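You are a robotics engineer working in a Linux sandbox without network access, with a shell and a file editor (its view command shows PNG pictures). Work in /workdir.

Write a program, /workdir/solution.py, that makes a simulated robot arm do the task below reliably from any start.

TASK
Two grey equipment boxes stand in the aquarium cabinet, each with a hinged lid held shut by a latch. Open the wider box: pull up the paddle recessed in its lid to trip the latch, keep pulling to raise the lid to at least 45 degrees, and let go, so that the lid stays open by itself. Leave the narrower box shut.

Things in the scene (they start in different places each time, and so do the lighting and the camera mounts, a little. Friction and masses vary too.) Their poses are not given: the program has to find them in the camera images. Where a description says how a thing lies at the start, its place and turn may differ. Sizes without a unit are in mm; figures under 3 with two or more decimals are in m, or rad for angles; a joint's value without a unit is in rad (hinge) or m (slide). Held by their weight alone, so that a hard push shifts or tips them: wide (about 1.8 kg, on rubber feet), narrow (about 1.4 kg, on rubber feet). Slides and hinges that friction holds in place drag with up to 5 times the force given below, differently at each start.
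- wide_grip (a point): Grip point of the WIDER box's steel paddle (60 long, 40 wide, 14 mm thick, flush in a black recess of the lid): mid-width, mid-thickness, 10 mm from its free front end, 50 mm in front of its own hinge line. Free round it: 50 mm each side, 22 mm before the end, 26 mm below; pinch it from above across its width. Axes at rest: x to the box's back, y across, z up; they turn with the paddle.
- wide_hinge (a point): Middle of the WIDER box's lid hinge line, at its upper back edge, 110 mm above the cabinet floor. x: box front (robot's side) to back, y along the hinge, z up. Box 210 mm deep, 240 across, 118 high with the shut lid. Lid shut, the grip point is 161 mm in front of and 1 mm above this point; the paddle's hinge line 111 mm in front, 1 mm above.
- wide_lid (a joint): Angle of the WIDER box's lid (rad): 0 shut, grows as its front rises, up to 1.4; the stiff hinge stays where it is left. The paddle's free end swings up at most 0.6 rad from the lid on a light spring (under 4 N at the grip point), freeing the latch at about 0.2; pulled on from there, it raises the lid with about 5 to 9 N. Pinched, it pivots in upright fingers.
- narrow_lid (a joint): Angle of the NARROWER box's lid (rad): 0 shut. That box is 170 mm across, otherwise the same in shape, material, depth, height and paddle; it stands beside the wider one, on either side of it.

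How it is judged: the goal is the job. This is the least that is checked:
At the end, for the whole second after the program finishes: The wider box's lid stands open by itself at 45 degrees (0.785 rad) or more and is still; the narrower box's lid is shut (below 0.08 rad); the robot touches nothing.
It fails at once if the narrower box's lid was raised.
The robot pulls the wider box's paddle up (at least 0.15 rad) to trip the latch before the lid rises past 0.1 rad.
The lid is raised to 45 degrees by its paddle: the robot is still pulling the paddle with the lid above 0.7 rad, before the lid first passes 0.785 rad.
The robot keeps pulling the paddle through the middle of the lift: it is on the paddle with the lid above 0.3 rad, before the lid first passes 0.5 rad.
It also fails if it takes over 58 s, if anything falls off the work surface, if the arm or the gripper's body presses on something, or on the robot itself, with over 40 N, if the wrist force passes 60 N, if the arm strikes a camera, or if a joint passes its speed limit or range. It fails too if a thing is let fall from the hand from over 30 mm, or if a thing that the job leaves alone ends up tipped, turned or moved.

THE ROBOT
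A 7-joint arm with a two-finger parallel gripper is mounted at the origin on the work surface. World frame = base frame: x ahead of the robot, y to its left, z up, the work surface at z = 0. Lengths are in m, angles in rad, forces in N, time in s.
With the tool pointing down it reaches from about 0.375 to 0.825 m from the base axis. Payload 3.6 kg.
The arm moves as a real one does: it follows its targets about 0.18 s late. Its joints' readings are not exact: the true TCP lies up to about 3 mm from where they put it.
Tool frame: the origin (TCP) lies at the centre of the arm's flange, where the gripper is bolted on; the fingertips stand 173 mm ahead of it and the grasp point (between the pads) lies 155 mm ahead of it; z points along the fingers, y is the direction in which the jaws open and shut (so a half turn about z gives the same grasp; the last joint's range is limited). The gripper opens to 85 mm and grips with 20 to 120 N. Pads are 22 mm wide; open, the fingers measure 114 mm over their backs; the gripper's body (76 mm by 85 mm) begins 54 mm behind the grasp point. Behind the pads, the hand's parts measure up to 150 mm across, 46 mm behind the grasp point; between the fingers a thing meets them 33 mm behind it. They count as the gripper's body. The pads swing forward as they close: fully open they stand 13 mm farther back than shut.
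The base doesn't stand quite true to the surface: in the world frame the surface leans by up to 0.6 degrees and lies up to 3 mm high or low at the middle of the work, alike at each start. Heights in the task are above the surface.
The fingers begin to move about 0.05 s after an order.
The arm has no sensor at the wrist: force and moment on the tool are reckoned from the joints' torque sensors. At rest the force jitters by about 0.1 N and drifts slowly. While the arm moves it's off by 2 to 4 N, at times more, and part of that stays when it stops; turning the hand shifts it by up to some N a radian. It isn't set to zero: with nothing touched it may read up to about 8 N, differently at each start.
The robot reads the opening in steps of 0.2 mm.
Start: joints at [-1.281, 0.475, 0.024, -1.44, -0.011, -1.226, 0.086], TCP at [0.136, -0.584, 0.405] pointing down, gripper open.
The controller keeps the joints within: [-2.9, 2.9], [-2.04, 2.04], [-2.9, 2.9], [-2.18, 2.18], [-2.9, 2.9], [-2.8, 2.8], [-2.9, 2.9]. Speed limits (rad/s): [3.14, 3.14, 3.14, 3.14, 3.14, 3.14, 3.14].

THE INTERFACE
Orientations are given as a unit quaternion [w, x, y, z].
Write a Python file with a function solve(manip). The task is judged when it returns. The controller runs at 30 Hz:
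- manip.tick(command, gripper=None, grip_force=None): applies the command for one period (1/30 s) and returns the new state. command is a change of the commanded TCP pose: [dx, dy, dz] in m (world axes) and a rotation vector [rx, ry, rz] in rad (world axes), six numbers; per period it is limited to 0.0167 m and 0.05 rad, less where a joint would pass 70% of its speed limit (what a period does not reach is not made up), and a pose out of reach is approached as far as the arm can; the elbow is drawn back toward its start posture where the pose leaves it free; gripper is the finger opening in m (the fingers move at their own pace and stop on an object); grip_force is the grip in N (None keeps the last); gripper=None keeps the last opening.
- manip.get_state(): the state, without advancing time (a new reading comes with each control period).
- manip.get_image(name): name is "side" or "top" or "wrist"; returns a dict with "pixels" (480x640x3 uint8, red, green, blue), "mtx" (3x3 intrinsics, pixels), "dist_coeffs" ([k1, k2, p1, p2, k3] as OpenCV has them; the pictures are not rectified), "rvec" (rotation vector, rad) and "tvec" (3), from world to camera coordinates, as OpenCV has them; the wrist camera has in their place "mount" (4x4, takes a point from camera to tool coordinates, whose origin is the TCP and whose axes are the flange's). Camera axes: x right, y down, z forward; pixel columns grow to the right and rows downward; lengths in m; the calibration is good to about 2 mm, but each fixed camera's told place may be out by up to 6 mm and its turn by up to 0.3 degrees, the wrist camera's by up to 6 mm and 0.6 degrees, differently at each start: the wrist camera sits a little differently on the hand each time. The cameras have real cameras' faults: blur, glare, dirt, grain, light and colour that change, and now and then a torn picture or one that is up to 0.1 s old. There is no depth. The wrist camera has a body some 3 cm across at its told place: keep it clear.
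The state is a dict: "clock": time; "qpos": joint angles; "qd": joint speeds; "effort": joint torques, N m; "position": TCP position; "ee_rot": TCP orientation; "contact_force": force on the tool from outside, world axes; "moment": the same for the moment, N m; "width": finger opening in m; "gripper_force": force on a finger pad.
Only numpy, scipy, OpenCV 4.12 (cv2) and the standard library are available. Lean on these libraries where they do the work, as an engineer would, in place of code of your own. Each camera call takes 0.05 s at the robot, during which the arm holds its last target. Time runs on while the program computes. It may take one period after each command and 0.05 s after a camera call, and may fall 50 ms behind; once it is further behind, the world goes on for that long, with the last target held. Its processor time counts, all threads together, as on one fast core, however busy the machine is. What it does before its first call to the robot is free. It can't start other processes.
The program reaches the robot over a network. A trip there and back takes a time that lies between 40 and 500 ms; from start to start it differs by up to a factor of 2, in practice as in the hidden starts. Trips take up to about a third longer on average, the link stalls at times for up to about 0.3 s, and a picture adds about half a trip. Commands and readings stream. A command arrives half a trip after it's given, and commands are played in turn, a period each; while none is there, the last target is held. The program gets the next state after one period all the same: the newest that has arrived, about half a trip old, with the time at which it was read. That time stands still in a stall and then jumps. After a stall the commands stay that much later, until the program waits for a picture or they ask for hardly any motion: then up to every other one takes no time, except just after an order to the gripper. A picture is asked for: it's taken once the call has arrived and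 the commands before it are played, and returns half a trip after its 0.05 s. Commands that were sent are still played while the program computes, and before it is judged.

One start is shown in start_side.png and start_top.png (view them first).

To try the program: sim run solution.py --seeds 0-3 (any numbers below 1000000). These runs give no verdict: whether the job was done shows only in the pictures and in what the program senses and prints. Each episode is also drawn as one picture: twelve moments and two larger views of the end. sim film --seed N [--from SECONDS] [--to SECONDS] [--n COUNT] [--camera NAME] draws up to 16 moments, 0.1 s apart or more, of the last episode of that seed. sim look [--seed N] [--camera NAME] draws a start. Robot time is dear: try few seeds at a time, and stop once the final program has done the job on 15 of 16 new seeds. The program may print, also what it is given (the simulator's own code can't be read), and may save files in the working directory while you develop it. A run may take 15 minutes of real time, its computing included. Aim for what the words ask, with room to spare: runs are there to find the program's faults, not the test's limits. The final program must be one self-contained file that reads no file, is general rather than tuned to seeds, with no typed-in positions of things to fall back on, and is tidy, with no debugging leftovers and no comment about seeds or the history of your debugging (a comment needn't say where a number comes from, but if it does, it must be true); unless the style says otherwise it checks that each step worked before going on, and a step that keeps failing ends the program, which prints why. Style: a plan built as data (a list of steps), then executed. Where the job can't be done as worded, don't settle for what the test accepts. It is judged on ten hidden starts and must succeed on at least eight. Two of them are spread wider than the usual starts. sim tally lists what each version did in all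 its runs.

View /workdir/start_side.png

View /workdir/start_top.png

```bash
cd /workdir; ls -la; sim --help; sim run --help; sim look --help; sim film --help; nproc; python3 -V
```

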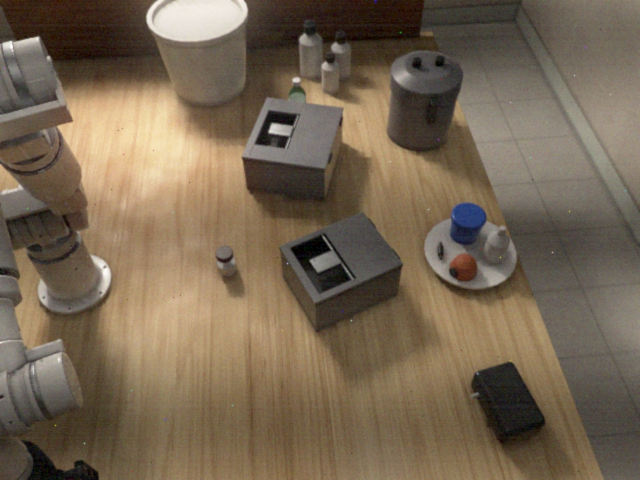

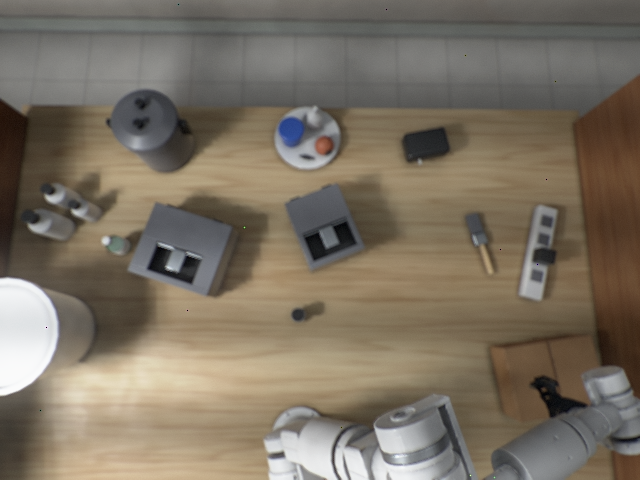

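```text
total 812
drwxr-xr-x  3 agent agent   4096 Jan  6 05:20 .
drwxr-xr-x 23 root  root    4096 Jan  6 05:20 ..
drwxr-xr-x  2 agent agent   4096 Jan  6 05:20 pics
-rw-r--r--  1 agent agent 448572 Jan  1  1970 start_side.png
-rw-r--r--  1 agent agent 366794 Jan  1  1970 start_top.png
usage: sim [-h] {run,look,film,tally} ...

positional arguments:
  {run,look,film,tally}

options:
  -h, --help            show this help message and exit
usage: sim run [-h] [--seeds SEEDS] [--film] program

positional arguments:
  program

options:
  -h, --help     show this help message and exit
  --seeds SEEDS
  --film
usage: sim look [-h] [--seed SEED] [--camera CAMERA]

options:
  -h, --help       show this help message and exit
  --seed SEED
  --camera CAMERA
usage: sim film [-h] [--seed SEED] [--from START] [--to STOP] [--n N]
                [--camera CAMERA]

options:
  -h, --help       show this help message and exit
  --seed SEED
  --from START
  --to STOP
  --n N
  --camera CAMERA
4
Python 3.13.15
```

```bash
cd /workdir; for s in 1 2 3 4 5 6; do sim look --seed $s --camera top; done; sim look --seed 1 --camera wrist; sim look --seed 1; ls pics; python3 -c "import cv2,scipy,numpy;print(cv2.__version__,scipy.__version__,numpy.__version__)"; pip list 2>/dev/null
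```

```text
picture: /workdir/pics/look_1.png
picture: /workdir/pics/look_2.png
picture: /workdir/pics/look_3.png
picture: /workdir/pics/look_4.png
picture: /workdir/pics/look_5.png
picture: /workdir/pics/look_6.png
picture: /workdir/pics/look_7.png
picture: /workdir/pics/look_8.png
look_1.png
look_2.png
look_3.png
look_4.png
look_5.png
look_6.png
look_7.png
look_8.png
4.12.0 1.16.1 2.3.5
```

```bash
cd /workdir; python3 -c "
import cv2,numpy as np
I=[cv2.imread(f'pics/look_{i}.png') for i in range(1,9)]
print([i.shape for i in I])
cv2.imwrite('m.png',np.vstack([np.hstack(I[0:3]),np.hstack(I[3:6])]))
"
```

View /workdir/m.png

View /workdir/pics/look_7.png

View /workdir/pics/look_8.png

```text
[(480, 640, 3), (480, 640, 3), (480, 640, 3), (480, 640, 3), (480, 640, 3), (480, 640, 3), (480, 640, 3), (480, 640, 3)]
```

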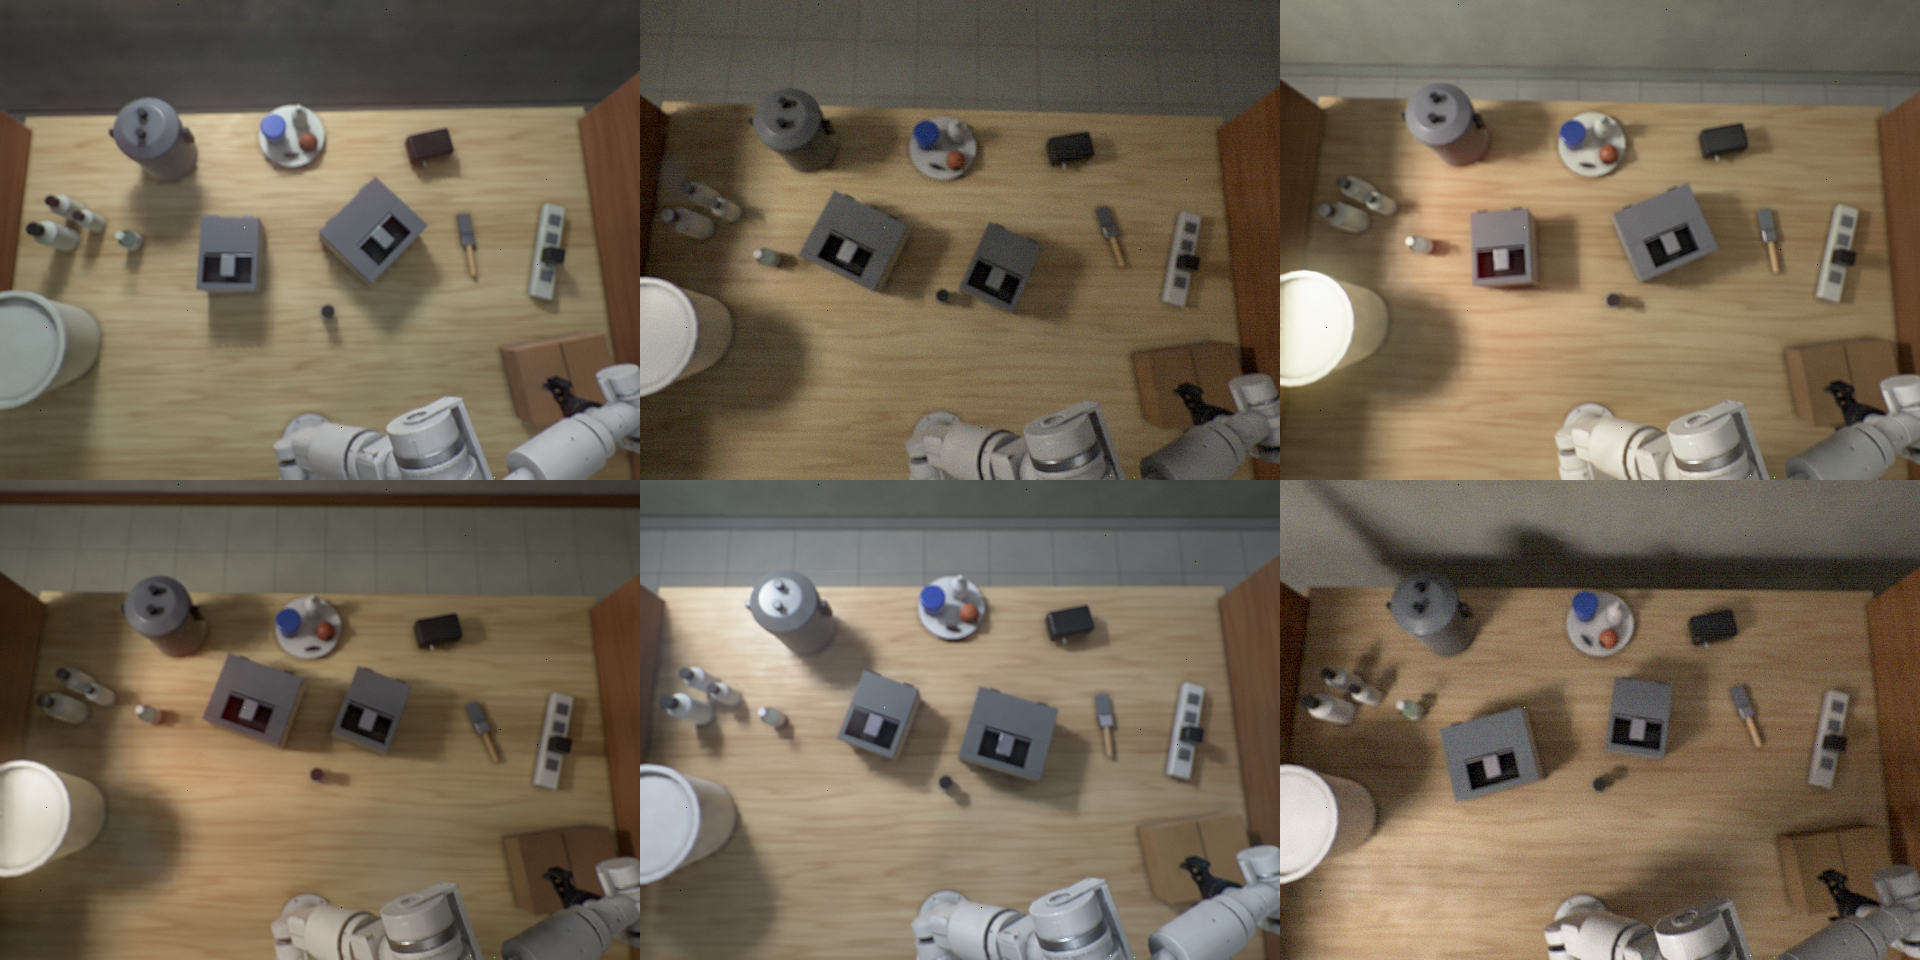

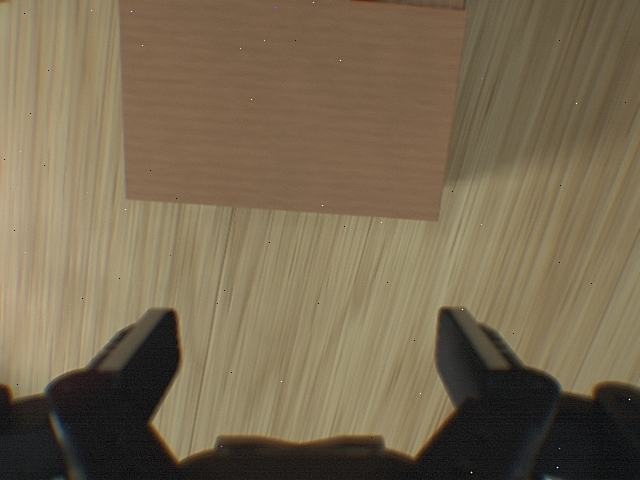

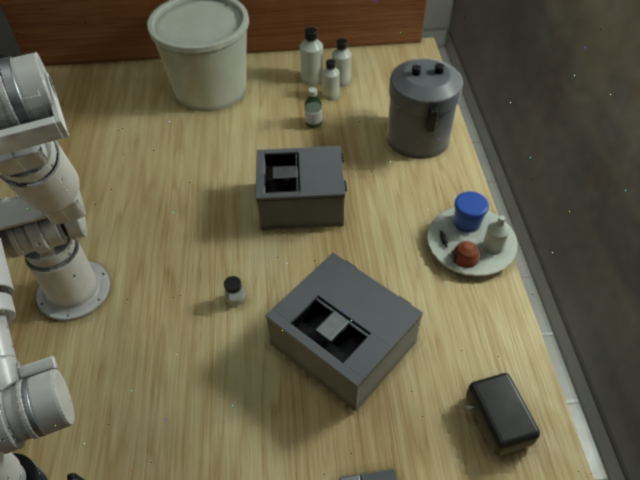

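```bash
cd /workdir; mkdir -p d; cat > probe.py <<'E'
import numpy as np, pickle, time, os
def solve(manip):
    s=manip.get_state()
    out={'state':s}
    for n in ('top','side','wrist'):
        out[n]=manip.get_image(n); print(n,manip.get_state()['clock'])
    k=len([f for f in os.listdir('/workdir/d') if f.startswith('p')])
    pickle.dump(out,open(f'/workdir/d/p{k}_{int(time.time()*1e6)%1000000}.pkl','wb'))
    np.set_printoptions(precision=4,suppress=True)
    print(s)
    for n in ('top','side','wrist'):
        print(n,{k:v for k,v in out[n].items() if k!='pixels'})
E
sim run probe.py --seeds 0-1; ls d
```

```text
seed 0: ran (2.31 s)
  peaks (forces smoothed over 0.04 s; joint_speed as a share of its limit): {'wrist_N': 0.29, 'joint_speed': 0.0}
  printed:
    top 0.2333
    side 0.575
    wrist 0.9167
    {'clock': 0.0, 'qpos': array([-1.2778,  0.4755,  0.0265, -1.4404, -0.0082, -1.2242,  0.0858]), 'qd': array([-0.0029, -0.0009, -0.001 ,  0.0004,  0.0009,  0.0021, -0.0002]), 'effort': array([ -1.5351, -49.5408,  -3.4958,  19.8833,  -1.841 ,   0.2555,
             0.0664]), 'position': array([ 0.14  , -0.5838,  0.4043]), 'ee_rot': array([-0.0014,  0.7848, -0.6198,  0.0019]), 'contact_force': array([ 1.7754,  1.1245, -1.7376]), 'moment': array([ 0.1944, -0.2213,  0.0553]), 'gripper_force': 0.0, 'width': 0.08543999999999999}
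    top {'mtx': array([[412.8933,   0.    , 319.5   ],
           [  0.    , 412.8933, 239.5   ],
           [  0.    ,   0.    ,   1.    ]]), 'dist_coeffs': array([-0.,  0.,  0.,  0.,  0.]), 'rvec': array([ 2.112 , -2.1279,  0.2033]), 'tvec': array([-0.041 ,  0.5927,  1.1789])}
    side {'mtx': array([[610.8933,   0.    , 317.3533],
           [  0.    , 610.72  , 242.0867],
           [  0.    ,   0.    ,   1.    ]]), 'dist_coeffs': array([0., 0., 0., 0., 0.]), 'rvec': array([ 2.4453, -0.0659,  0.039 ]), 'tvec': array([-0.5775,  0.0839,  1.4284])}
    wrist {'mtx': array([[433.75,   0.  , 319.57],
           [  0.  , 433.13, 234.87],
           [  0.  ,   0.  ,   1.  ]]), 'dist_coeffs': array([-0.0549,  0.062 ,  0.0002, -0.    , -0.021 ]), 'mount': array([[-0.0009, -0.9647, -0.2634,  0.0679],
           [ 1.    , -0.0009, -0.0004,  0.0005],
           [ 0.0002, -0.2634,  0.9647,  0.0309],
           [ 0.    ,  0.    ,  0.    ,  1.    ]])}
seed 1: ran (2.02 s)
  peaks (forces smoothed over 0.04 s; joint_speed as a share of its limit): {'wrist_N': 0.29, 'joint_speed': 0.0}
  printed:
    top 0.175
    side 0.425
    wrist 0.6583
    {'clock': 0.0, 'qpos': array([-1.2778,  0.4755,  0.0265, -1.4404, -0.0082, -1.2242,  0.0858]), 'qd': array([-0.0027, -0.0004,  0.0016,  0.0016,  0.0011,  0.001 ,  0.0002]), 'effort': array([  0.3928, -49.1084,  -2.0112,  18.4585,  -1.021 ,  -0.3023,
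            -0.0158]), 'position': array([ 0.14  , -0.5838,  0.4043]), 'ee_rot': array([-0.0014,  0.7848, -0.6198,  0.0019]), 'contact_force': array([-0.4646, -2.7032, -0.4921]), 'moment': array([-0.0244,  0.0013, -0.0221]), 'gripper_force': 0.0, 'width': 0.08543999999999999}
    top {'mtx': array([[412.8933,   0.    , 319.5   ],
           [  0.    , 412.8933, 239.5   ],
           [  0.    ,   0.    ,   1.    ]]), 'dist_coeffs': array([-0.,  0.,  0.,  0.,  0.]), 'rvec': array([ 2.0912, -2.1348,  0.206 ]), 'tvec': array([-0.018 ,  0.5896,  1.1982])}
    side {'mtx': array([[610.8933,   0.    , 317.3533],
           [  0.    , 610.72  , 242.0867],
           [  0.    ,   0.    ,   1.    ]]), 'dist_coeffs': array([0., 0., 0., 0., 0.]), 'rvec': array([ 2.4532, -0.1103,  0.0224]), 'tvec': array([-0.5721,  0.1108,  1.4316])}
    wrist {'mtx': array([[433.75,   0.  , 319.57],
           [  0.  , 433.13, 234.87],
           [  0.  ,   0.  ,   1.  ]]), 'dist_coeffs': array([-0.0549,  0.062 ,  0.0002, -0.    , -0.021 ]), 'mount': array([[-0.0009, -0.9647, -0.2634,  0.0679],
           [ 1.    , -0.0009, -0.0004,  0.0005],
           [ 0.0002, -0.2634,  0.9647,  0.0309],
           [ 0.    ,  0.    ,  0.    ,  1.    ]])}
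2 run
p0_861685.pkl
p1_604775.pkl
```

```bash
cd /workdir; for s in $(seq 7 46); do sim look --seed $s --camera top >/dev/null; done; ls pics | wc -l
cat > coarse.py <<'E'
import cv2, numpy as np
BOX_DEPTH=.21; LID_TOP=.118; WIDE=.24; NARROW=.17
RECESS=(-.193,-.105,.07); PADDLE=(-.171,-.111,.02)
CELL=.004
AREA=(.25,.95,-.65,.65)
def plan_view(img):
    xs=np.arange(AREA[0],AREA[1],CELL); ys=np.arange(AREA[2],AREA[3],CELL)
    X,Y=np.meshgrid(xs,ys)
    P=np.stack([X,Y,np.full_like(X,LID_TOP)],-1).reshape(-1,3)
    uv=cv2.projectPoints(P,np.asarray(img['rvec']),np.asarray(img['tvec']),img['mtx'],img['dist_coeffs'])[0].reshape(*X.shape,2).astype(np.float32)
    return cv2.remap(cv2.medianBlur(img['pixels'],3),uv,None,cv2.INTER_LINEAR,borderMode=cv2.BORDER_REPLICATE)
if __name__=='__main__':
    import pickle,glob
    o=[]
    for f in sorted(glob.glob('d/p*.pkl')):
        d=pickle.load(open(f,'rb'))
        for n in('top','side'): o.append(plan_view(d[n]))
    cv2.imwrite('m.png',cv2.resize(np.hstack(o),None,fx=2.5,fy=2.5)[...,::-1])
E
python3 coarse.py
```

View /workdir/m.png

```text
48
```

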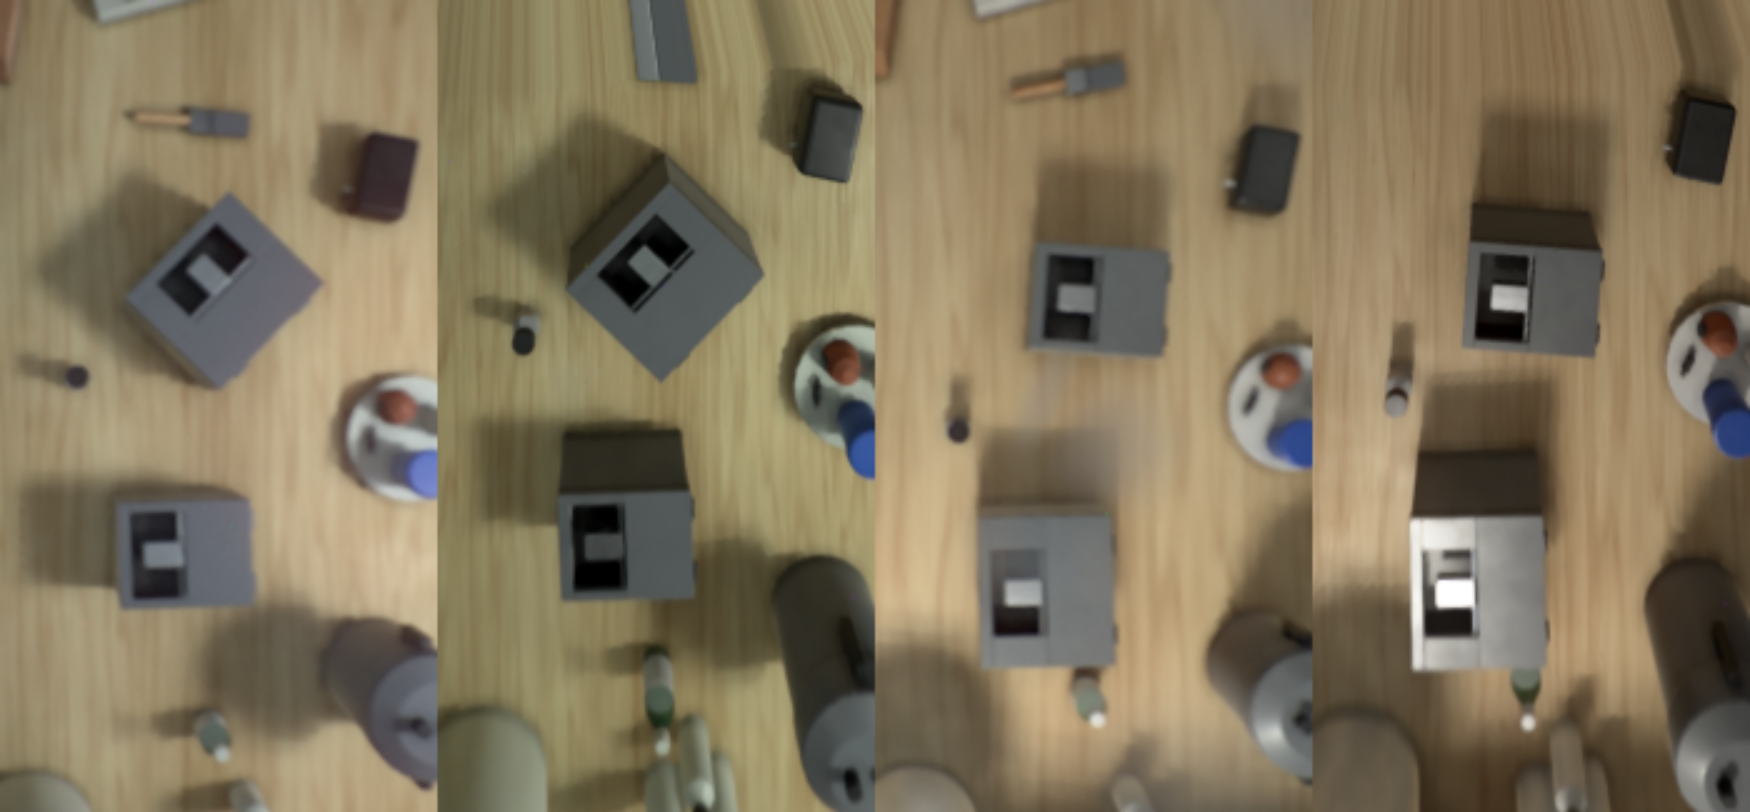

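```bash
cd /workdir; cat > coarse.py <<'E'
import cv2, numpy as np
from scipy import ndimage
BOX_DEPTH=.21; LID_TOP=.118; WIDE=.24; NARROW=.17
CELL=.005
AREA=(.25,.95,-.65,.65)
def plan_view(img):
    X,Y=np.meshgrid(np.arange(AREA[0],AREA[1],CELL),np.arange(AREA[2],AREA[3],CELL))
    R=cv2.Rodrigues(np.asarray(img['rvec'],float))[0]
    P=np.stack([X,Y,np.full_like(X,LID_TOP)],-1)@R.T+np.ravel(img['tvec'])
    uv=(P/P[...,2:])@img['mtx'].T
    return cv2.remap(cv2.GaussianBlur(img['pixels'],(0,0),.7),uv[...,:2].astype(np.float32),None,cv2.INTER_LINEAR,borderMode=cv2.BORDER_REPLICATE).astype(np.float32)
def template(yaw):
    n=18; k=3
    g=(np.arange((2*n+1)*k)-((2*n+1)*k-1)/2)*CELL/k
    X,Y=np.meshgrid(g,g); c,s=np.cos(yaw),np.sin(yaw)
    x=c*X+s*Y-.141; y=np.abs(-s*X+c*Y)
    t=np.ones_like(x)
    t[(x>-.193)&(x<-.105)&(y<.07)]=0
    t[(x>-.171)&(x<-.105)&(y<.02)]=1.2
    m=((x>-.207)&(x<-.06)&(y<.083)).astype(float)
    sh=lambda a:cv2.resize(a.astype(np.float32),(2*n+1,)*2,interpolation=cv2.INTER_AREA)
    return sh(t),sh(m)
YAWS=np.radians(np.arange(-80,81,5))
def kernels():
    out=[]
    for y in YAWS:
        t,m=template(y); m/=m.sum(); t=t-(t*m).sum(); t/=np.sqrt((t*t*m).sum()); out.append((t*m,m))
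    return out
K=kernels()
def find(imgs):
    plans=[plan_view(i) for i in imgs]
    total=0
    for p in plans:
        g=np.log(p.mean(2)+12); g-=g.mean(); sc=[]
        for t,m in K:
            var=cv2.filter2D(g*g,-1,m)-cv2.filter2D(g,-1,m)**2
            s=cv2.filter2D(g,-1,t)/np.sqrt(var+.1**2)
            sc.append(s)
        total=total+np.array(sc)/len(plans)
    res=[]
    X,Y=np.meshgrid(np.arange(AREA[0],AREA[1],CELL),np.arange(AREA[2],AREA[3],CELL))
    for _ in range(3):
        k,i,j=np.unravel_index(total.argmax(),total.shape)
        res.append([X[i,j],Y[i,j],YAWS[k],total[k,i,j]])
        total[:,np.hypot(X-X[i,j],Y-Y[i,j])<.15]=-1
    for r in res:
        c,s=np.cos(r[2]),np.sin(r[2])
        def col(p,y0,y1):
            x,y=np.meshgrid(np.linspace(-.04,.11,20),np.linspace(y0,y1,4))
            u=(r[0]+c*x-s*y-AREA[0])/CELL; v=(r[1]+s*x+c*y-AREA[2])/CELL
            return np.log(cv2.remap(p,u.astype(np.float32),v.astype(np.float32),cv2.INTER_LINEAR)+12)
        w=[]
        for p in plans:
            for sg in(1,-1):
                x,y=np.meshgrid(np.linspace(.055,.12,10),sg*np.array([.06,.07,.097,.107,.133,.143]))
                u=(r[0]+c*x-s*y-AREA[0])/CELL; v=(r[1]+s*x+c*y-AREA[2])/CELL
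                a=np.log(cv2.remap(p,u.astype(np.float32),v.astype(np.float32),cv2.INTER_LINEAR)+12).reshape(3,-1,3)
                a=np.median(a,1)
                d=np.diff(a,axis=0); d=np.linalg.norm(d-.7*d.mean(1,keepdims=True),axis=1)
                w.append((d[1]-d[0])/(d[1]+d[0]+.03))
        r.append(np.mean(w))
    return np.array(res),plans
if __name__=='__main__':
    import pickle,glob,time
    np.set_printoptions(precision=2,suppress=True,linewidth=200)
    cv2.setNumThreads(1)
    for f in sorted(glob.glob('d/p*.pkl')):
        d=pickle.load(open(f,'rb')); t=time.time()
        print(find([d['top'],d['side']])[0].ravel(),time.time()-t)
    for i in list(range(1,7))+list(range(9,49)):
        im=dict(d['top'],pixels=cv2.imread(f'pics/look_{i}.png')[...,::-1].copy())
        r=find([im])[0]; r[:2]=r[:2][np.argsort(-r[:2,4])]
        print(i,r[0],r[1],r[2,3].round(2),'rad',np.hypot(*r[0,:2]).round(2),'rel',(r[0,2]-np.arctan2(r[0,1],r[0,0])).round(2))
E
python3 coarse.py
```

```text
[ 0.59 -0.22  0.79  0.76  0.81  0.51  0.23 -0.09  0.76 -0.55  0.95  0.37 -1.4   0.55 -0.05] 0.28910160064697266
[ 0.57 -0.17  0.09  0.82 -0.71  0.48  0.3   0.    0.66  0.8   0.6   0.11  0.    0.48 -0.14] 0.29228949546813965
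1 [ 0.59 -0.22  0.79  0.82  0.83] [ 0.51  0.22 -0.09  0.85 -0.4 ] 0.59 rad 0.63 rel 1.15
2 [ 0.55  0.28 -0.44  0.85  0.8 ] [ 0.47 -0.14 -0.44  0.85 -0.79] 0.63 rad 0.61 rel -0.9
3 [ 0.57 -0.24  0.35  0.87  0.86] [ 0.53  0.24  0.09  0.86 -0.72] 0.62 rad 0.62 rel 0.76
4 [ 0.61  0.16 -0.35  0.84  0.78] [ 0.58 -0.18 -0.35  0.85 -0.81] 0.62 rad 0.63 rel -0.61
5 [ 0.51 -0.17 -0.26  0.87  0.84] [ 0.57  0.2  -0.35  0.83 -0.54] 0.57 rad 0.54 rel 0.06
6 [0.45 0.26 0.26 0.85 0.88] [ 0.55 -0.15 -0.17  0.85 -0.77] 0.63 rad 0.52 rel -0.25
9 [ 0.46 -0.27 -0.09  0.85  0.87] [ 0.61  0.15  0.    0.82 -0.75] 0.64 rad 0.53 rel 0.45
10 [0.55 0.25 0.17 0.87 0.86] [ 0.5  -0.14  0.17  0.86 -0.54] 0.65 rad 0.6 rel -0.25
11 [ 0.51 -0.25  0.09  0.85  0.8 ] [ 0.54  0.21  0.52  0.84 -0.67] 0.58 rad 0.57 rel 0.55
12 [ 0.62  0.14 -0.52  0.85  0.89] [ 0.63 -0.22  0.61  0.88 -0.53] 0.62 rad 0.63 rel -0.74
13 [ 0.45  0.32 -0.44  0.82  0.69] [ 0.42 -0.25 -0.61  0.84 -0.78] 0.57 rad 0.55 rel -1.05
14 [ 0.46 -0.23 -0.35  0.84  0.89] [ 0.5   0.22 -0.26  0.85 -0.47] 0.58 rad 0.51 rel 0.11
15 [ 0.52 -0.13 -0.17  0.87  0.86] [ 0.52  0.38 -0.09  0.81 -0.77] 0.56 rad 0.53 rel 0.08
16 [ 0.52 -0.32  0.35  0.84  0.8 ] [ 0.57  0.11  0.26  0.85 -0.48] 0.6 rad 0.61 rel 0.91
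17 [ 0.52  0.3  -0.44  0.82  0.84] [ 0.52 -0.39 -0.52  0.85 -0.66] 0.56 rad 0.59 rel -0.96
18 [ 0.54 -0.35 -0.09  0.88  0.84] [ 0.48  0.13  0.09  0.81 -0.44] 0.58 rad 0.65 rel 0.49
19 [ 0.58  0.21 -0.09  0.84  0.88] [ 0.42 -0.3  -0.35  0.68 -0.48] 0.67 rad 0.62 rel -0.43
20 [ 0.57 -0.17 -0.7   0.86  0.87] [ 0.47  0.17 -0.09  0.86 -0.69] 0.58 rad 0.6 rel -0.4
21 [ 0.44 -0.29 -0.35  0.86  0.86] [ 0.56  0.19 -0.09  0.84 -0.72] 0.62 rad 0.53 rel 0.24
22 [ 0.55 -0.25  0.17  0.8   0.8 ] [ 0.49  0.31  0.26  0.84 -0.63] 0.57 rad 0.61 rel 0.61
23 [ 0.54  0.32 -0.7   0.79  0.89] [ 0.5  -0.07  0.    0.86 -0.56] 0.64 rad 0.62 rel -1.24
24 [ 0.52 -0.19  0.26  0.86  0.8 ] [ 0.49  0.21  0.61  0.84 -0.77] 0.59 rad 0.55 rel 0.62
25 [0.58 0.22 0.   0.83 0.79] [ 0.52 -0.08 -0.17  0.86 -0.63] 0.59 rad 0.61 rel -0.36
26 [ 0.49 -0.17 -0.17  0.87  0.9 ] [ 0.5   0.14 -0.26  0.85 -0.8 ] 0.7 rad 0.51 rel 0.16
27 [0.56 0.14 0.17 0.84 0.84] [ 0.43 -0.26  0.44  0.86 -0.72] 0.56 rad 0.58 rel -0.06
28 [ 0.53  0.11 -0.26  0.85  0.83] [ 0.54 -0.2  -0.35  0.85 -0.74] 0.61 rad 0.54 rel -0.47
29 [ 0.59 -0.16  0.17  0.85  0.86] [ 0.58  0.23 -0.61  0.81 -0.68] 0.62 rad 0.61 rel 0.44
30 [0.53 0.34 0.09 0.82 0.83] [ 0.43 -0.29  0.7   0.85 -0.62] 0.63 rad 0.63 rel -0.49
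31 [0.55 0.15 0.09 0.85 0.78] [ 0.42 -0.24 -0.35  0.87 -0.78] 0.59 rad 0.57 rel -0.18
32 [ 0.5   0.22 -0.17  0.84  0.82] [ 0.51 -0.07 -0.44  0.87 -0.81] 0.59 rad 0.54 rel -0.58
33 [ 0.48 -0.18  0.26  0.84  0.84] [ 0.59  0.09 -0.17  0.85 -0.76] 0.62 rad 0.51 rel 0.62
34 [ 0.52 -0.07 -0.17  0.86  0.86] [ 0.53  0.19  0.35  0.81 -0.7 ] 0.56 rad 0.53 rel -0.03
35 [ 0.5  -0.3  -0.7   0.88  0.9 ] [ 0.56  0.16  0.17  0.83 -0.68] 0.6 rad 0.58 rel -0.15
36 [ 0.48  0.29 -0.09  0.82  0.87] [ 0.46 -0.15  0.44  0.84 -0.71] 0.63 rad 0.56 rel -0.64
37 [ 0.43 -0.42  0.    0.86  0.83] [ 0.56  0.12  0.35  0.86 -0.45] 0.6 rad 0.6 rel 0.78
38 [ 0.51  0.23 -0.35  0.86  0.85] [ 0.51 -0.29  0.26  0.86 -0.24] 0.59 rad 0.55 rel -0.78
39 [ 0.49 -0.37  0.17  0.86  0.73] [ 0.52  0.15 -0.61  0.74 -0.56] 0.63 rad 0.61 rel 0.83
40 [0.56 0.17 0.44 0.83 0.86] [ 0.57 -0.33 -0.35  0.84 -0.65] 0.58 rad 0.59 rel 0.14
41 [ 0.65  0.64 -1.4   0.54 -0.23] [ 0.47  0.29  0.26  0.78 -0.58] 0.53 rad 0.91 rel -2.17
42 [ 0.55 -0.23 -0.61  0.85  0.87] [ 0.54  0.3  -0.26  0.76 -0.57] 0.65 rad 0.59 rel -0.21
43 [0.58 0.37 0.17 0.77 0.79] [ 0.58 -0.3  -0.17  0.87 -0.67] 0.57 rad 0.69 rel -0.39
44 [ 0.58  0.29 -0.09  0.88  0.79] [ 0.47 -0.14  0.17  0.89 -0.73] 0.58 rad 0.64 rel -0.55
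45 [0.5  0.13 0.17 0.87 0.84] [ 0.48 -0.24 -0.61  0.87 -0.73] 0.6 rad 0.51 rel -0.08
46 [0.46 0.28 0.96 0.85 0.84] [ 0.49 -0.14  0.26  0.88 -0.74] 0.6 rad 0.53 rel 0.41
47 [0.54 0.2  0.17 0.85 0.9 ] [ 0.51 -0.35  0.26  0.84 -0.37] 0.59 rad 0.58 rel -0.18
48 [ 0.57  0.18 -0.17  0.86  0.87] [ 0.57 -0.29  0.17  0.87 -0.65] 0.55 rad 0.59 rel -0.47
```

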